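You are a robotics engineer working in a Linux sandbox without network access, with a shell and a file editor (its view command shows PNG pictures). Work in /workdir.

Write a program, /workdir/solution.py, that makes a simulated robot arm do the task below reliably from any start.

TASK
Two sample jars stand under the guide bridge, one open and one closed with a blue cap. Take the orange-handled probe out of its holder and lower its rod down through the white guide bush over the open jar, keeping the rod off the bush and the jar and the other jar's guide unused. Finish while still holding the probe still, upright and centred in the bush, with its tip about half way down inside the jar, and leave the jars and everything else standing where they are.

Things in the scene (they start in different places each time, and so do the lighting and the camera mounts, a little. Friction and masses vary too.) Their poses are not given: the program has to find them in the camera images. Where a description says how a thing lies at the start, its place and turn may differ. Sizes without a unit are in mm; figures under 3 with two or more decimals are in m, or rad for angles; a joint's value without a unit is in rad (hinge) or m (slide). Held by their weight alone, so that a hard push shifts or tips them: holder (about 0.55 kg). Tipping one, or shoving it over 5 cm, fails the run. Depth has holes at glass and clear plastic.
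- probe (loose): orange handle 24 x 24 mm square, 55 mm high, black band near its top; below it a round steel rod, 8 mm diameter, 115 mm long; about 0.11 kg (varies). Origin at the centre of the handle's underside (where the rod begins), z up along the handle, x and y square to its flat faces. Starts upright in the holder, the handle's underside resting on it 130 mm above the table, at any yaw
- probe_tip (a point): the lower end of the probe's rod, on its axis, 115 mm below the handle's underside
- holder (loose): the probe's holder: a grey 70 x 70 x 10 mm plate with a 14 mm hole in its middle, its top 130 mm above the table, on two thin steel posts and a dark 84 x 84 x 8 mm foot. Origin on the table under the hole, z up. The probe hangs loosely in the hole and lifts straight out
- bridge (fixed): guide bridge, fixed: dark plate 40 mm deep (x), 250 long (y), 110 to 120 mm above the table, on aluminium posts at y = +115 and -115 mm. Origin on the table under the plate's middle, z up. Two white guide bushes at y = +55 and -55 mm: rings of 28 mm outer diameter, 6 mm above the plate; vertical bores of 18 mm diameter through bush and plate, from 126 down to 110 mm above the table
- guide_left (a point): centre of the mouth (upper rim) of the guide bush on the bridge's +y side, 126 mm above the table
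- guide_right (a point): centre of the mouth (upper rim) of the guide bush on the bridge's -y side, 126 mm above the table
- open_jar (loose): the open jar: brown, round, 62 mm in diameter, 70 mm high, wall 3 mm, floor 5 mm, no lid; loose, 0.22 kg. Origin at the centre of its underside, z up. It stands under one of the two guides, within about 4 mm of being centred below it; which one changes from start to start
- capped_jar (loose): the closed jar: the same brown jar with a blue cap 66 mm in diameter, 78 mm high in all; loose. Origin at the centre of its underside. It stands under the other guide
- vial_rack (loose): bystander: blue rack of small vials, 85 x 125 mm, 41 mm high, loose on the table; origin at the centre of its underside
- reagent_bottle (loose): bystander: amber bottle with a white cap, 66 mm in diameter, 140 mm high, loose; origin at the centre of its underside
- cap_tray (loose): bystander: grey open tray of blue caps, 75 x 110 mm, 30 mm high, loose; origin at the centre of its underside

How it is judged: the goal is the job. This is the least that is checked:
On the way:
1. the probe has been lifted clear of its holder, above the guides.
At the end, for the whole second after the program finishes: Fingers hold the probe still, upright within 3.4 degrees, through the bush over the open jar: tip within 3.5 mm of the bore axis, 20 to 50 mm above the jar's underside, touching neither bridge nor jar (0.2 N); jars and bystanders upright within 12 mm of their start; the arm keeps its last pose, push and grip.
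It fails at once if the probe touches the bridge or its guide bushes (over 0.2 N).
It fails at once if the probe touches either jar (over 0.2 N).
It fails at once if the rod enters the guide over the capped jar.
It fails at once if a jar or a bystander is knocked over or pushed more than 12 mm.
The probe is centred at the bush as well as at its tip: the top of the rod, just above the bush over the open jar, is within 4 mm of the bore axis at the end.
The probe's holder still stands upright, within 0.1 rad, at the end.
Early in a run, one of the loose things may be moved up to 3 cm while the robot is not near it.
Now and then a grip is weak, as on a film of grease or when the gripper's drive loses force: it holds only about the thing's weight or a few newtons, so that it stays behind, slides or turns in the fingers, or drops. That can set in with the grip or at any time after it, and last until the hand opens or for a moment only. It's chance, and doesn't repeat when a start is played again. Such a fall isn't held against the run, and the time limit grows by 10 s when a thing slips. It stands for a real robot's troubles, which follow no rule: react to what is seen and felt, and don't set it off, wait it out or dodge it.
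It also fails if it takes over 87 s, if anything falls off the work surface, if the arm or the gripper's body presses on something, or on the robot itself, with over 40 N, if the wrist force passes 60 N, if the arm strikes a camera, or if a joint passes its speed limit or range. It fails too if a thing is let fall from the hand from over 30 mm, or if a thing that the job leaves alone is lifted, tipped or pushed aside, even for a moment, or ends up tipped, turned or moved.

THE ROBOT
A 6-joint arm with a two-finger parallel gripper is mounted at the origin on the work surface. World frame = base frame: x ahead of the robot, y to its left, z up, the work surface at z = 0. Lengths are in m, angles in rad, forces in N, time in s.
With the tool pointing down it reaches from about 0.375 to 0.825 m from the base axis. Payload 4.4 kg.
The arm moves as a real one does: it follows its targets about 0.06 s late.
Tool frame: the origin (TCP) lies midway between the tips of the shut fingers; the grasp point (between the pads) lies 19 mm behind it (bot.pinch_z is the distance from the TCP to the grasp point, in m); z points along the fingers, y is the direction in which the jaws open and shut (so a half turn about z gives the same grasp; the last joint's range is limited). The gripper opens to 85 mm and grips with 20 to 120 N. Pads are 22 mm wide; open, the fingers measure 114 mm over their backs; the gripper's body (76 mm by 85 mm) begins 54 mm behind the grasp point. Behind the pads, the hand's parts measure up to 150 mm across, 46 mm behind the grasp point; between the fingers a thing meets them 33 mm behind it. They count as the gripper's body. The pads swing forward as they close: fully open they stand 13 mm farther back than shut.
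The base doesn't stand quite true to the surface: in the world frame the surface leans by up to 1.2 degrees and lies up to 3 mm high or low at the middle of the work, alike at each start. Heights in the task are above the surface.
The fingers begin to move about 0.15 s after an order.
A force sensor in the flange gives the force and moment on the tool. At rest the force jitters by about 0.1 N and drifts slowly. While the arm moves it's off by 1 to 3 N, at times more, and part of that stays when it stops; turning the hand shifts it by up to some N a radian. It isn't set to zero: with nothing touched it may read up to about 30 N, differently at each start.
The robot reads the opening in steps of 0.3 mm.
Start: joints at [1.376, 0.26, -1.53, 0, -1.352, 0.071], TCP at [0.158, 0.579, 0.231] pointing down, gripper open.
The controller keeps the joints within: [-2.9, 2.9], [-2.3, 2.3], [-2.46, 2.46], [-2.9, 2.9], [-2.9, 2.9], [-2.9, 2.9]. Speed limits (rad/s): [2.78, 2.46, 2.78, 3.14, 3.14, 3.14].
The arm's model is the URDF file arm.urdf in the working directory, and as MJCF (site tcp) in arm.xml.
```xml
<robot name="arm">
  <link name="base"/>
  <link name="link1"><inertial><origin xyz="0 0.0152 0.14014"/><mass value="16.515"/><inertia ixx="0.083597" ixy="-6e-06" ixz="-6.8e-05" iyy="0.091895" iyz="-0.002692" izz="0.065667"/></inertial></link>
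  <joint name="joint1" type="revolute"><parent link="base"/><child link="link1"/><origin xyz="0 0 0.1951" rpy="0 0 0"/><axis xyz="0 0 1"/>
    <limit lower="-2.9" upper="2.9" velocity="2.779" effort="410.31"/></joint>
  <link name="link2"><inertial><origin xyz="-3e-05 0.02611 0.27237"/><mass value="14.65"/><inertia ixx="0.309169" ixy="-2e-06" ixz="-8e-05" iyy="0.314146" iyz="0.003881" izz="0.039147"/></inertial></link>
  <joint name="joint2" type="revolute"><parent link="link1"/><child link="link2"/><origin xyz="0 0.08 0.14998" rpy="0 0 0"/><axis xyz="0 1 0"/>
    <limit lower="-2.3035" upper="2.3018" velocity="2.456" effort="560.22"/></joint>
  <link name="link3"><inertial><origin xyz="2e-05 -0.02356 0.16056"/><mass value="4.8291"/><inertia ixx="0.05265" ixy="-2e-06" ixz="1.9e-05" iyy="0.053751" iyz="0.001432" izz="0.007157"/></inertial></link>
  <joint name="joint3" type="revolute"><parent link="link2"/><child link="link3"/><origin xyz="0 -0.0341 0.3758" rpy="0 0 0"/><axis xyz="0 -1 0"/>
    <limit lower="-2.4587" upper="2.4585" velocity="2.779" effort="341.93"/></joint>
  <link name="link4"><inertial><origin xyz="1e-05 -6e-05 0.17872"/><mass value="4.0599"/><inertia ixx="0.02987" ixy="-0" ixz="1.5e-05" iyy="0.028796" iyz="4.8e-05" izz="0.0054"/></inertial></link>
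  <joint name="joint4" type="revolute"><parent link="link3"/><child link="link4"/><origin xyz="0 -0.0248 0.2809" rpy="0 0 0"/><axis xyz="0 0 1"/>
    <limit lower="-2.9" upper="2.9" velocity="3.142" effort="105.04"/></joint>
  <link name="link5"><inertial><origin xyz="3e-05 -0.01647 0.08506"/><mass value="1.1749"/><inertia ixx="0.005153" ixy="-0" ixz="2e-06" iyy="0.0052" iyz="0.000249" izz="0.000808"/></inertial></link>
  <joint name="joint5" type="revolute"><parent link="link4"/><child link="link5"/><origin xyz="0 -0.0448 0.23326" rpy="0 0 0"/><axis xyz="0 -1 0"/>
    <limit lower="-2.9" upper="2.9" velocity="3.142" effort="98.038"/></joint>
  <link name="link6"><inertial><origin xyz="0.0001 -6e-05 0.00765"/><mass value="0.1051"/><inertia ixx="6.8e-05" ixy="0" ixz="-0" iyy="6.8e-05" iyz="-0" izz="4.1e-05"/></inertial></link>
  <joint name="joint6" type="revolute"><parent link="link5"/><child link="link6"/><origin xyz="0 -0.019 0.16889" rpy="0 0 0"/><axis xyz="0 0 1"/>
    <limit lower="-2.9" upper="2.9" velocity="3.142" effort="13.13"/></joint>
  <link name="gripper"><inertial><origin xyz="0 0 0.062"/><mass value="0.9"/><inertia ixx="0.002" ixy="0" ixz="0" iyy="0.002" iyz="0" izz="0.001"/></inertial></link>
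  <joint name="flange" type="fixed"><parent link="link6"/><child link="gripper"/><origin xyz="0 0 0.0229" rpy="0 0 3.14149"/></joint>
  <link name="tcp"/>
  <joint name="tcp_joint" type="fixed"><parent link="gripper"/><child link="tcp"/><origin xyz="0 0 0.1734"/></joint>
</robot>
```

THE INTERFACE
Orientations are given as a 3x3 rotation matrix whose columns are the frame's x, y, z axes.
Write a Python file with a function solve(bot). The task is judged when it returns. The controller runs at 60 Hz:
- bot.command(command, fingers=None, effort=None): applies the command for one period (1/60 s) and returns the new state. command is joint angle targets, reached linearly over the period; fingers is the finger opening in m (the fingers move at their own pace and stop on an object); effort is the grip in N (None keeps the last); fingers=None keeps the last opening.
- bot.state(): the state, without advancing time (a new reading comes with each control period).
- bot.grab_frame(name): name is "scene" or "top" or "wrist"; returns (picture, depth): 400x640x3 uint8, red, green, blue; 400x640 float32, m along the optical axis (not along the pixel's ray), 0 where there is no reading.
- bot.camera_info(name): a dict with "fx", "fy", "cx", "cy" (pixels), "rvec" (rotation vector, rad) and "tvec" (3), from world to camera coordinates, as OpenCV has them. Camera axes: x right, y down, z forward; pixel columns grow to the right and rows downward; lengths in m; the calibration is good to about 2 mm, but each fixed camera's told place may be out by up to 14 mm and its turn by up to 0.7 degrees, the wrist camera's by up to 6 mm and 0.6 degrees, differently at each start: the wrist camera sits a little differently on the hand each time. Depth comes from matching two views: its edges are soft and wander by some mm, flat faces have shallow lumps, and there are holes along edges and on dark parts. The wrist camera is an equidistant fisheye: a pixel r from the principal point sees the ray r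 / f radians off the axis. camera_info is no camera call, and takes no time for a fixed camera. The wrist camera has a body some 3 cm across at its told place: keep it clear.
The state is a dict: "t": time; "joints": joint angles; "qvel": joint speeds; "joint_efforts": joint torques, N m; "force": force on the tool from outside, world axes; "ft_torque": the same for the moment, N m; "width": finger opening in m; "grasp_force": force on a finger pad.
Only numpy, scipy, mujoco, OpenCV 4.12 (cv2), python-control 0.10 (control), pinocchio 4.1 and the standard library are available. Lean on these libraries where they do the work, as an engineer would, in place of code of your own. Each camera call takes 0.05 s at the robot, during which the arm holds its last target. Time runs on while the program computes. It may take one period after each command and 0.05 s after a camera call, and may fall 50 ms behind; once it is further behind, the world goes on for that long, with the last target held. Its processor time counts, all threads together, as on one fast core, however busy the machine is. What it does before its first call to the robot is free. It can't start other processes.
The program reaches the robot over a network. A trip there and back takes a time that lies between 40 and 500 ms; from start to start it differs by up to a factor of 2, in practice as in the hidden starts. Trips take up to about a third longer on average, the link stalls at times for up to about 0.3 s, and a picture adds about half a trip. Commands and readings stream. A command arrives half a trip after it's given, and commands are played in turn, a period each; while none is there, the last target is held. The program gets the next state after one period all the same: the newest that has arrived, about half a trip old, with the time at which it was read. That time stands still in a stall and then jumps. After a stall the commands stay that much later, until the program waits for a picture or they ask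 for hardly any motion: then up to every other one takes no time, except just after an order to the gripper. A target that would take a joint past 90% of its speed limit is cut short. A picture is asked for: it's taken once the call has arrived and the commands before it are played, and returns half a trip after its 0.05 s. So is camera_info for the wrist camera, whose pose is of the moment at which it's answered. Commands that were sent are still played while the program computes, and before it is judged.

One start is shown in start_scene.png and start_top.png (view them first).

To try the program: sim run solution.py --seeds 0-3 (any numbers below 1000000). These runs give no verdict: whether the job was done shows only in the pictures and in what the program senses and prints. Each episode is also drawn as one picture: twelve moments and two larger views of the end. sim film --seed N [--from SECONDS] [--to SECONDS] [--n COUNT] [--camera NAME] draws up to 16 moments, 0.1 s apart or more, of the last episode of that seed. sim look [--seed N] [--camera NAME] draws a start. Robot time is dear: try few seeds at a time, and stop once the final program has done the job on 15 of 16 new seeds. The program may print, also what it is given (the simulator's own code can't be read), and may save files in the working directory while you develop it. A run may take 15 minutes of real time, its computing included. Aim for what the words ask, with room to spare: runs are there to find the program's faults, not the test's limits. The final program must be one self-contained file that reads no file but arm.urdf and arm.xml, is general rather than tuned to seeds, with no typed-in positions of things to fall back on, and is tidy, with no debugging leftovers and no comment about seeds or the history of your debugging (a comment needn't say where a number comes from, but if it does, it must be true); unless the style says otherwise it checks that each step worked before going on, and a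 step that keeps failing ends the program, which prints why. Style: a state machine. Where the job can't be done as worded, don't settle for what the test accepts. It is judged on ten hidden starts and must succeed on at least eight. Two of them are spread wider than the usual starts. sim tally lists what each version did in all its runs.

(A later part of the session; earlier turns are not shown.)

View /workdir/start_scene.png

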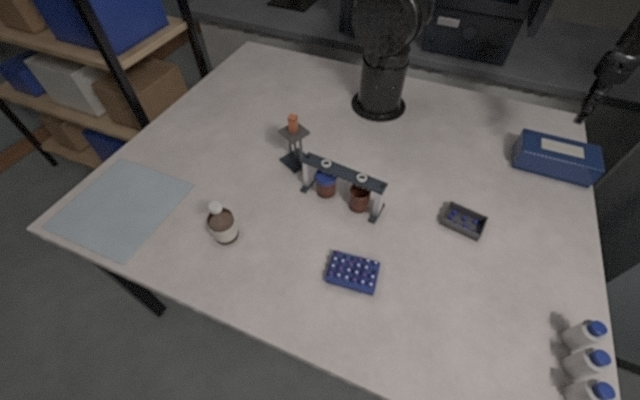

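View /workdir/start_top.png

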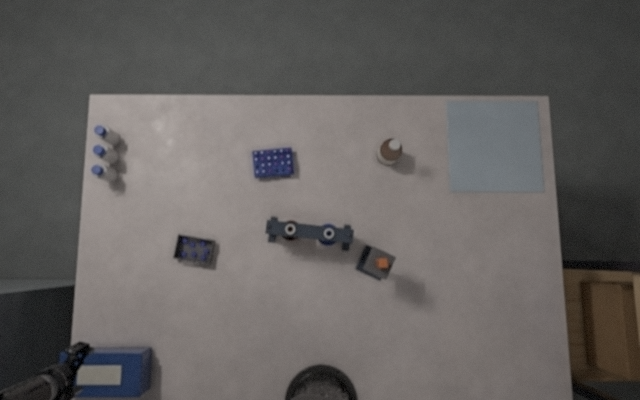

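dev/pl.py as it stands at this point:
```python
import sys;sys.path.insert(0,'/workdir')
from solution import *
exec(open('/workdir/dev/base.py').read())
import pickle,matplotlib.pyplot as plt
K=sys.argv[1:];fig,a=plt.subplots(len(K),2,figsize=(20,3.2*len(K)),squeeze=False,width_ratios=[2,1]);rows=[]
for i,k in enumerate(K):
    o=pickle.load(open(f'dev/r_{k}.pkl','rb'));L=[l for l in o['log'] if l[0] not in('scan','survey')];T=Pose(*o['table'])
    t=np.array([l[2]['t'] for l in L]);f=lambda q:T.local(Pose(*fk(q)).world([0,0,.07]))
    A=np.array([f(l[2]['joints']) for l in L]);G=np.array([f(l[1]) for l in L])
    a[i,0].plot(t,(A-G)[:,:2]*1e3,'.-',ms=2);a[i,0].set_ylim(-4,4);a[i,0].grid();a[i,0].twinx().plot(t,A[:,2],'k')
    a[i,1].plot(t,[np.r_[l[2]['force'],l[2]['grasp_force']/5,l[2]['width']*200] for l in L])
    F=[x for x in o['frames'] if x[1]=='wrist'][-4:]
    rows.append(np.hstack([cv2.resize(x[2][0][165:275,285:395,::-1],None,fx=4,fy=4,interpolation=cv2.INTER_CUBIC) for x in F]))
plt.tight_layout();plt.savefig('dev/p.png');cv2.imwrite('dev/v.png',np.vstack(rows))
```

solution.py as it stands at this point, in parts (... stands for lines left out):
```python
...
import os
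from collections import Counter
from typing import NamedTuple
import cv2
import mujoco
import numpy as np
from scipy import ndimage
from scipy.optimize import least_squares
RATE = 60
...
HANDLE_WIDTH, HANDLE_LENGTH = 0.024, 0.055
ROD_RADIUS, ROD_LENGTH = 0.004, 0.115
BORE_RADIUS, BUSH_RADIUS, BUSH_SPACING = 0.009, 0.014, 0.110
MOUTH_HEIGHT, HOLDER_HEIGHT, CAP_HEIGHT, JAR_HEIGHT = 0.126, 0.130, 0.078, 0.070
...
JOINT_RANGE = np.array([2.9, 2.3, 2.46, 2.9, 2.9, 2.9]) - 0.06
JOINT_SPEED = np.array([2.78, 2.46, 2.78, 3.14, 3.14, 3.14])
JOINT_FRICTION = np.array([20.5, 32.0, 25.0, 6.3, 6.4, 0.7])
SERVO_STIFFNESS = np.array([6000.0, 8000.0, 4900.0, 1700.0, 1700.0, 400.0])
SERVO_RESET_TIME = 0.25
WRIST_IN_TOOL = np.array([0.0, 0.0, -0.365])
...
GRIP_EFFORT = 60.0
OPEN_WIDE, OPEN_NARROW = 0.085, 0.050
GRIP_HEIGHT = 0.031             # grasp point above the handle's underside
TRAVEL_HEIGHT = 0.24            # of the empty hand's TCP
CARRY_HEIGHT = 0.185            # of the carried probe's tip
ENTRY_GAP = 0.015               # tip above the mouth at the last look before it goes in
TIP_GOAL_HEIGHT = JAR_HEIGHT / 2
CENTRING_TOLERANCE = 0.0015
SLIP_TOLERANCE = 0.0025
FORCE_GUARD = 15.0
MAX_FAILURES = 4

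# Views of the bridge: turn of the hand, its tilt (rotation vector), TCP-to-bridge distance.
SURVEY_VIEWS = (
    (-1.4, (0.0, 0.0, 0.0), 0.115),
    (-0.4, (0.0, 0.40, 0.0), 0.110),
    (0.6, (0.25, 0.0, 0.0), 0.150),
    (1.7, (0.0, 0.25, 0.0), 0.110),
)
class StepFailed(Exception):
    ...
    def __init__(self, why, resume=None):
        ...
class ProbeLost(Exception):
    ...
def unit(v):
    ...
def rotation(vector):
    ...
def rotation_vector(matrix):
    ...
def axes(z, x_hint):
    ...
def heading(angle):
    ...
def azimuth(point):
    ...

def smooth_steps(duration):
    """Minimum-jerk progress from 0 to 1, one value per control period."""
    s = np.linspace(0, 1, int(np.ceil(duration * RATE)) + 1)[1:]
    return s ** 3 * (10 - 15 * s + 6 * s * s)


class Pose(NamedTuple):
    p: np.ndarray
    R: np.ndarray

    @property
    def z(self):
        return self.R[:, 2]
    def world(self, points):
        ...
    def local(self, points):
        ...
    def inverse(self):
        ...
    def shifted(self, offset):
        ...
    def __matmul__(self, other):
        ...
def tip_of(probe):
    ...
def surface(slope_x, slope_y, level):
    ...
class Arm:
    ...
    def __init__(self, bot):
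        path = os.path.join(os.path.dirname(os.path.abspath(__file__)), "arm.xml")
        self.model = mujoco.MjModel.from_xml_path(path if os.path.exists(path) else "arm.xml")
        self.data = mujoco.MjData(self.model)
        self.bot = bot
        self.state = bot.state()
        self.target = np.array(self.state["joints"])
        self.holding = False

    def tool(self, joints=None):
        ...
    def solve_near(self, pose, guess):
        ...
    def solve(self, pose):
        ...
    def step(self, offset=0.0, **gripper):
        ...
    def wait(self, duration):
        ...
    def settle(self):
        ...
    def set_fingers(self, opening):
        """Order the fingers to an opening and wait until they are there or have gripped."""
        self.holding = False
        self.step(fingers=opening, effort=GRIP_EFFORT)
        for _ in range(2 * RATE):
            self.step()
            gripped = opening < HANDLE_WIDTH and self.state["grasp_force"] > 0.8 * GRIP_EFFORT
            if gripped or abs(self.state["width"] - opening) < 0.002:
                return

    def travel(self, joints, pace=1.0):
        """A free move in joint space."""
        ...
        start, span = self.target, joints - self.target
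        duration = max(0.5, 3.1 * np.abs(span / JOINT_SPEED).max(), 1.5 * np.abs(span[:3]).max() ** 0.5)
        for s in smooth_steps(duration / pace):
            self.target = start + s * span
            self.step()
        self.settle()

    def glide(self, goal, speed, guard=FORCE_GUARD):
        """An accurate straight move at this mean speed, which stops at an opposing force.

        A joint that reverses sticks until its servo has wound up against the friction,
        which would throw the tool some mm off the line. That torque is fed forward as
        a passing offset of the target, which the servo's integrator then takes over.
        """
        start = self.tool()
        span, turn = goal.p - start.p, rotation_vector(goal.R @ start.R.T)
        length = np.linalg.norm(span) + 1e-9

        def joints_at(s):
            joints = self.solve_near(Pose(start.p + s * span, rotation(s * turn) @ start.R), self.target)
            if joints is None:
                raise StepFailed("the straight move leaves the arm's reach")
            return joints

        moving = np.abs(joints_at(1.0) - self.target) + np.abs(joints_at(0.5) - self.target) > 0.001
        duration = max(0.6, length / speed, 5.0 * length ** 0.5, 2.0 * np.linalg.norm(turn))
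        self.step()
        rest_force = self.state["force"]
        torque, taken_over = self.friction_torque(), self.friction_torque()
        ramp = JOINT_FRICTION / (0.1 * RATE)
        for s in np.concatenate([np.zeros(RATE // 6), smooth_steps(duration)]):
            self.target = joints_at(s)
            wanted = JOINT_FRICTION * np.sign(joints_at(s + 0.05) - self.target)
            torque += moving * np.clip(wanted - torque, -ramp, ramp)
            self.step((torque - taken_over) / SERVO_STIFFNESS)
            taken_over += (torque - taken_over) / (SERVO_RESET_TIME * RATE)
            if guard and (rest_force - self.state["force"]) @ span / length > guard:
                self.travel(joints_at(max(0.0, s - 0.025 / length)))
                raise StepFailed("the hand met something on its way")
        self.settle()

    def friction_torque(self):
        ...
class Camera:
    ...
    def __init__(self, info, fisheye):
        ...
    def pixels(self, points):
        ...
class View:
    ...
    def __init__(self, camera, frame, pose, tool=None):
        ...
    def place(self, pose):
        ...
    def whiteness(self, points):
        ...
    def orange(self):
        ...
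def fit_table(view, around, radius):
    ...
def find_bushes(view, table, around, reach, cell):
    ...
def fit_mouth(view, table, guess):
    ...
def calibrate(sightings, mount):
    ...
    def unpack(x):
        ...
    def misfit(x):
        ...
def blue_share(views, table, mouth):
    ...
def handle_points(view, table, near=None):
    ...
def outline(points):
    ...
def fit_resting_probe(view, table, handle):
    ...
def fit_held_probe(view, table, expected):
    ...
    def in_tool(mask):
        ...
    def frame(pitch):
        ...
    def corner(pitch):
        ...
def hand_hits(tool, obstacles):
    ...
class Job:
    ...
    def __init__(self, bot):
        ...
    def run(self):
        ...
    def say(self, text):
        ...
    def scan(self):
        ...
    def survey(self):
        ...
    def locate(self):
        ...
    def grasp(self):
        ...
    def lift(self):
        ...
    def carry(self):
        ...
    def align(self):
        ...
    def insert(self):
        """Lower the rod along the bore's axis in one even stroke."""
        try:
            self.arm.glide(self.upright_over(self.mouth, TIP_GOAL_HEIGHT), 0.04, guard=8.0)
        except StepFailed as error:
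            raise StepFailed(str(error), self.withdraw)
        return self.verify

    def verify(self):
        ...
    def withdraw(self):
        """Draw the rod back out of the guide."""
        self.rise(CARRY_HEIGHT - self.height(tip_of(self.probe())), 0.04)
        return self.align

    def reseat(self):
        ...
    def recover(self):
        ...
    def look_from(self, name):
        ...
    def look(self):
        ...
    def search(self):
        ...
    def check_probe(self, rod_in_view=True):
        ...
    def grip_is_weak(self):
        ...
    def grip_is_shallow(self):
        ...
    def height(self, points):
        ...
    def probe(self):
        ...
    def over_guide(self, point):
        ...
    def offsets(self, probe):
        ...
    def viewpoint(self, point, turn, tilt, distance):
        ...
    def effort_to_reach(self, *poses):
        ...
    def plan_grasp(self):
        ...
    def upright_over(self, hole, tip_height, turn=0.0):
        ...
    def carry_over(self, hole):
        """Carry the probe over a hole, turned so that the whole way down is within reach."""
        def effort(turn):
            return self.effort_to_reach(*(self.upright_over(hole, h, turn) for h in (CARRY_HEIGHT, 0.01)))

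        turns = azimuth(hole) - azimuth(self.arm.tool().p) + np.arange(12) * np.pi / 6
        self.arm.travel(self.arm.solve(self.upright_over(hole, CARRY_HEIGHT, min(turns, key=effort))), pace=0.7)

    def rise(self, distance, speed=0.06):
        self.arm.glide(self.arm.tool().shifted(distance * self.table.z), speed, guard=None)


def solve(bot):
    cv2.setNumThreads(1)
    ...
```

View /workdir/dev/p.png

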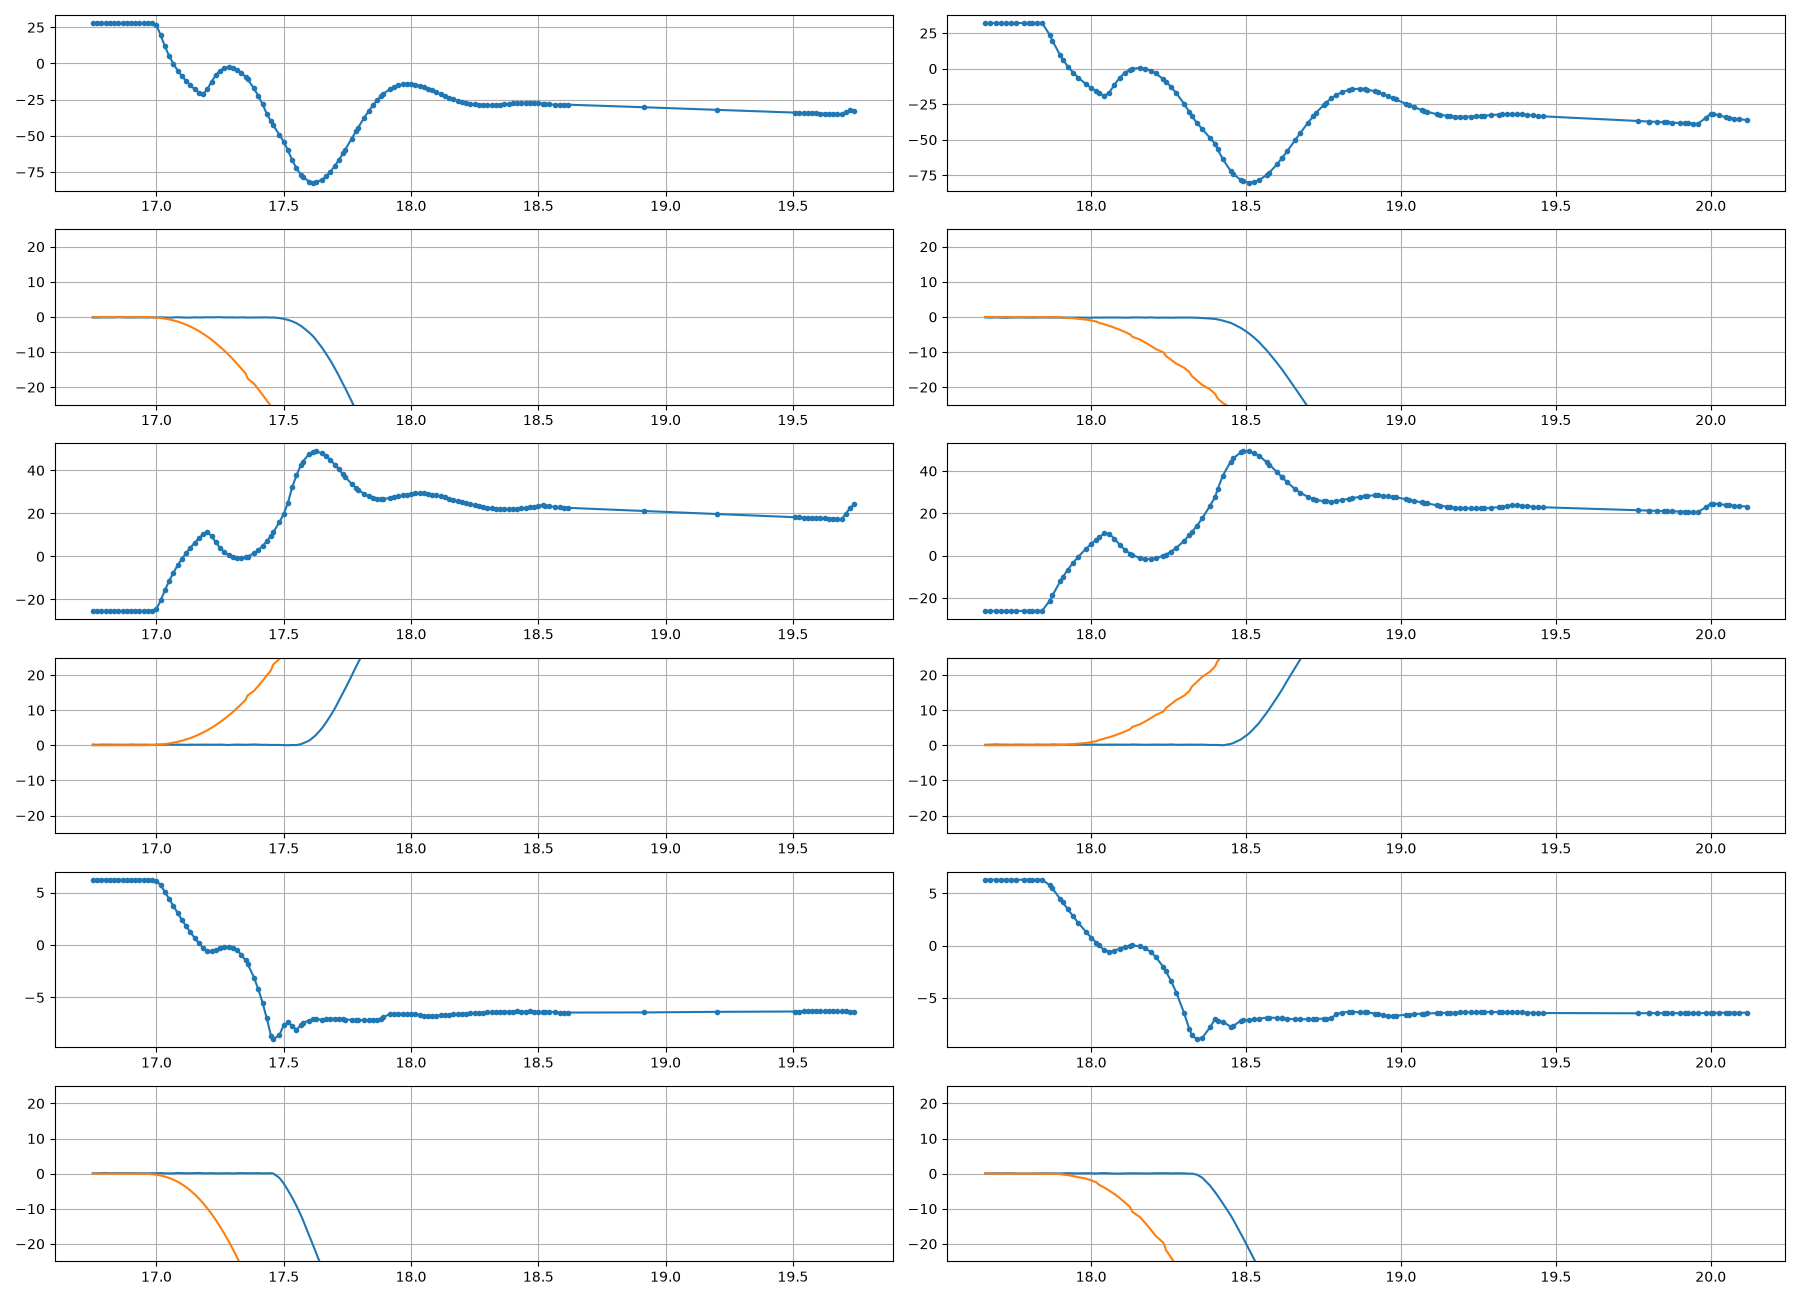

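```bash
cd /workdir; python - <<'E'
s=open('solution.py').read()
def R(a,b):
    global s
    assert a in s,a
    s=s.replace(a,b)
R('''class Pose(NamedTuple):''','''def even_steps(duration, ramp=0.6):
    """Progress from 0 to 1 at an even rate, lengthened by a soft start and stop."""
    rate = np.convolve(np.ones(int(duration * RATE) + 1), np.hanning(round(ramp * RATE)))
    return np.cumsum(rate) / rate.sum()


class Pose(NamedTuple):''')
R('''guard=FORCE_GUARD):
        """An accurate straight move at this mean speed,''','''guard=FORCE_GUARD):
        """An accurate straight move at this speed,''')
R('''integrator then takes over.
''','''integrator then takes over.
        The integrator stands still while the hand presses on something.
''')
R("duration = max(0.6, length / speed, 5.0 * length ** 0.5, 2.0 * np.linalg.norm(turn))","duration = max(length / speed, 3.0 * np.linalg.norm(turn))")
R("smooth_steps(duration)]):","even_steps(duration)]):")
R("np.zeros(RATE // 6)","np.zeros(RATE // 5)")
R('''            taken_over += (torque - taken_over) / (SERVO_RESET_TIME * RATE)
''','''            self.pressing = self.pressing and s * length < 0.0005
            if not self.pressing:
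                taken_over += (torque - taken_over) / (SERVO_RESET_TIME * RATE)
''')
R('''        self.holding = False

    def tool''','''        self.holding = False    # the probe should be between the fingers
        self.pressing = False   # the pads, swinging forward as they shut, press it on its support

    def tool''')
R('''        self.step(fingers=opening, effort=GRIP_EFFORT)
''','''        free_force = self.state["force"]
        self.step(fingers=opening, effort=GRIP_EFFORT)
''')
R('''- opening) < 0.002:
                return
''','''- opening) < 0.002:
                break
        self.wait(0.1)
        self.pressing = gripped and np.linalg.norm(self.state["force"] - free_force) > 6.0
''')
R('''CENTRING_TOLERANCE = 0''','''BORE_SPEED = 0.02               # slow, so that a stall of the link hardly jolts the rod
CENTRING_TOLERANCE = 0''')
R('''axis in one even stroke."""
        try:
            self.arm.glide(self.upright_over(self.mouth, TIP_GOAL_HEIGHT), 0.04, guard=8.0)
''','''axis, looking for a slip as the tip reaches the jar's rim."""
        try:
            if self.height(tip_of(self.probe())) > JAR_HEIGHT:
                self.arm.glide(self.upright_over(self.mouth, JAR_HEIGHT), BORE_SPEED, guard=8.0)
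                self.check_probe(rod_in_view=False)
            self.arm.glide(self.upright_over(self.mouth, TIP_GOAL_HEIGHT), BORE_SPEED, guard=8.0)
''')
R("self.height(tip_of(self.probe())), 0.04)","self.height(tip_of(self.probe())), 1.5 * BORE_SPEED)")
R("speed=0.06):","speed=0.05):")
open('solution.py','w').write(s)
E
sim run dev/h.py --seeds 4-11 | tee dev/out.txt | grep -v 'drawn\|printed'; python dev/pl.py $(grep -o 'key [0-9]*' dev/out.txt | cut -d' ' -f2 | head -4)
```

View /workdir/dev/p.png

```text
seed 4: ran (39.42 s, 0.35 s of it while the program computed)
  peaks (forces smoothed over 0.04 s; joint_speed as a share of its limit): {'wrist_N': 11.48, 'joint_speed': 0.6}
    [  7.5 s] view skipped: the arm does not come to rest at its target
    [ 12.1 s] open guide at [ 0.5837 -0.0118  0.127 ]; the views agree within 0.4 mm
    [ 37.9 s] done: tip 34.8 mm above the table and 0.3 mm off the axis
    key 36782 scan@0.2 survey@0.6 locate@12.1 grasp@14.4 lift@19.3 carry@25.1 align@27.0 insert@29.9 verify@37.5
    (x-0.6 z11.3 tip-0.8 F59) (x-0.6 z11.3 tip-0.4 F59) m[-0.3 -0.3 -0.4] (x-0.7 z11.4 tip-0.4 F59) m[-0.3  0.1 -0.5] (x-0.5 z11.5 tip-0.6 F59) (x-0.5 z11.4 tip-0.3 F59)
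    blue [0.93, 0.0] normal [-0.0035 -0.0072  1.    ] lvl 0.0011 mount [ 0.0746 -0.0133 -0.1463] max off in bore 1.26
seed 5: ran (40.98 s, 0.4 s of it while the program computed)
  peaks (forces smoothed over 0.04 s; joint_speed as a share of its limit): {'wrist_N': 10.76, 'joint_speed': 0.59}
    [ 11.6 s] open guide at [0.6341 0.1821 0.1289]; the views agree within 0.5 mm
    [ 39.4 s] done: tip 34.8 mm above the table and 0.3 mm off the axis
    key 32511 scan@0.2 survey@0.7 locate@11.6 grasp@14.3 lift@19.6 carry@25.7 align@28.0 insert@31.1 verify@39.0
    (x-0.1 z10.9 tip0.2 F59) (x-0.2 z11.0 tip-0.4 F59) m[-0.2 -0.4 -0.2] (x-0.1 z11.0 tip-0.6 F59) m[-0.1 -0.2  0.2] (x-0.2 z10.9 tip-0.1 F59) (x0.1 z10.9 tip1.2 F59)
    blue [0.0, 0.92] normal [-0.0038 -0.0074  1.    ] lvl 0.0009 mount [ 0.072  -0.015  -0.1454] max off in bore 1.02
seed 6: ran (40.63 s, 0.33 s of it while the program computed)
  peaks (forces smoothed over 0.04 s; joint_speed as a share of its limit): {'wrist_N': 11.19, 'joint_speed': 0.59}
    [  7.2 s] view skipped: the arm does not come to rest at its target
    [ 12.0 s] open guide at [0.4378 0.2312 0.1286]; the views agree within 0.5 mm
    [ 39.2 s] done: tip 34.7 mm above the table and 0.4 mm off the axis
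    key 3359 scan@0.1 survey@0.5 locate@12.0 grasp@14.9 lift@19.9 carry@25.8 align@28.4 insert@31.1 verify@38.5
    (x-0.4 z11.6 tip-0.4 F59) (x-0.4 z11.5 tip0.0 F59) m[ 0.2 -0.3 -0.1] (x-0.4 z11.5 tip-0.1 F59) m[-0.  -0.   0.3] (x-0.4 z11.5 tip0.0 F59) (x-0.4 z11.5 tip-0.4 F59)
    blue [0.0, 0.92] normal [-0.0045 -0.0072  1.    ] lvl 0.0018 mount [ 0.0756 -0.0154 -0.1372] max off in bore 1.08
seed 7: ran (38.03 s, 0.34 s of it while the program computed)
  peaks (forces smoothed over 0.04 s; joint_speed as a share of its limit): {'wrist_N': 11.85, 'joint_speed': 0.6}
    [ 10.0 s] open guide at [0.6232 0.0179 0.1276]; the views agree within 0.5 mm
    [ 36.5 s] done: tip 34.6 mm above the table and 0.3 mm off the axis
    key 22688 scan@0.1 survey@0.6 locate@10.0 grasp@13.0 lift@17.6 carry@23.3 align@25.2 insert@28.7 verify@36.2
    (x-0.4 z11.3 tip-0.3 F59) (x-0.5 z11.4 tip-0.6 F59) m[-0.6 -0.4 -0.4] (x-0.4 z11.4 tip-0.4 F59) m[-0.1  0.1 -0. ] (x-0.6 z11.4 tip-1.7 F59) (x-0.5 z11.4 tip-1.1 F59)
    blue [0.93, 0.0] normal [-0.0036 -0.0073  1.    ] lvl 0.0013 mount [ 0.0755 -0.011  -0.1408] max off in bore 1.01
seed 8: ran (39.77 s, 0.33 s of it while the program computed)
  peaks (forces smoothed over 0.04 s; joint_speed as a share of its limit): {'wrist_N': 12.05, 'joint_speed': 0.6}
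    [ 10.9 s] open guide at [0.4672 0.2223 0.1281]; the views agree within 0.6 mm
    [ 38.3 s] done: tip 34.7 mm above the table and 0.3 mm off the axis
    key 8086 scan@0.1 survey@0.5 locate@10.9 grasp@13.5 lift@19.1 carry@24.8 align@27.2 insert@30.1 verify@38.0
    (x-0.2 z11.3 tip-0.1 F59) (x-0.1 z11.3 tip-0.5 F59) m[-0.1 -0.1 -0.1] (x-0.2 z11.3 tip-0.2 F59) m[ 0.  -0.4 -0.1] (x-0.1 z11.3 tip0.3 F59) (x-0.2 z11.3 tip-0.3 F59)
    blue [0.91, 0.0] normal [-0.0047 -0.0072  1.    ] lvl 0.0014 mount [ 0.077  -0.011  -0.1393] max off in bore 1.09
seed 9: ran (41.93 s, 0.27 s of it while the program computed)
  peaks (forces smoothed over 0.04 s; joint_speed as a share of its limit): {'wrist_N': 16.83, 'joint_speed': 0.6}
    [ 12.2 s] open guide at [ 0.5074 -0.0334  0.1266]; the views agree within 0.5 mm
    [ 40.4 s] done: tip 34.8 mm above the table and 0.3 mm off the axis
    key 46840 scan@0.1 survey@0.5 locate@12.2 grasp@14.8 lift@20.3 carry@26.2 align@28.4 insert@32.0 verify@40.0
    (x0.2 z11.5 tip0.4 F58) (x0.2 z11.4 tip-0.3 F58) m[-0.2 -0.5 -0.1] (x0.2 z11.4 tip0.4 F58) m[-0.1 -0.2  0.1] (x0.1 z11.5 tip0.2 F58) (x0.2 z11.5 tip0.2 F58)
    blue [0.58, 0.0] normal [-0.0034 -0.0075  1.    ] lvl 0.0012 mount [ 0.0768 -0.0155 -0.1397] max off in bore 1.04
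seed 10: ran (43.68 s, 0.34 s of it while the program computed)
  peaks (forces smoothed over 0.04 s; joint_speed as a share of its limit): {'wrist_N': 13.38, 'joint_speed': 0.6}
    [ 10.7 s] open guide at [0.5812 0.0604 0.1275]; the views agree within 0.7 mm
    [ 13.7 s] locate failed: the handle is not where it was expected
    [ 42.2 s] done: tip 34.8 mm above the table and 0.2 mm off the axis
    key 4393 scan@0.1 survey@0.5 locate@10.7 locate@13.7 grasp@18.2 lift@23.3 carry@29.1 align@31.2 insert@34.2 verify@41.8
    (x-0.6 z11.4 tip-1.0 F59) (x-0.6 z11.6 tip-0.7 F59) m[-0.4 -0.3 -0.2] (x-0.6 z11.6 tip-0.9 F59) m[-0.1  0.   0. ] (x-0.5 z11.6 tip-0.1 F59) (x-0.5 z11.5 tip-0.5 F59)
    blue [0.93, 0.0] normal [-0.0038 -0.0073  1.    ] lvl 0.0011 mount [ 0.0795 -0.0101 -0.1442] max off in bore 1.07
seed 11: ran (40.28 s, 0.25 s of it while the program computed)
  peaks (forces smoothed over 0.04 s; joint_speed as a share of its limit): {'wrist_N': 12.86, 'joint_speed': 0.6}
    [ 12.1 s] open guide at [0.5769 0.0037 0.1273]; the views agree within 0.5 mm
    [ 38.7 s] done: tip 34.7 mm above the table and 0.3 mm off the axis
    key 43576 scan@0.1 survey@0.6 locate@12.1 grasp@14.6 lift@20.0 carry@26.0 align@27.6 insert@30.6 verify@38.3
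    (x0.1 z11.2 tip0.4 F59) (x0.1 z11.2 tip0.1 F59) m[-0.5 -0.1 -0.4] (x0.0 z11.2 tip-0.1 F59) m[-0.1  0.   0.2] (x0.0 z11.2 tip-0.3 F59) (x-0.1 z11.2 tip-0.7 F59)
    blue [0.93, 0.0] normal [-0.0036 -0.007   1.    ] lvl 0.0011 mount [ 0.0805 -0.0142 -0.1443] max off in bore 1.05
8 run
```

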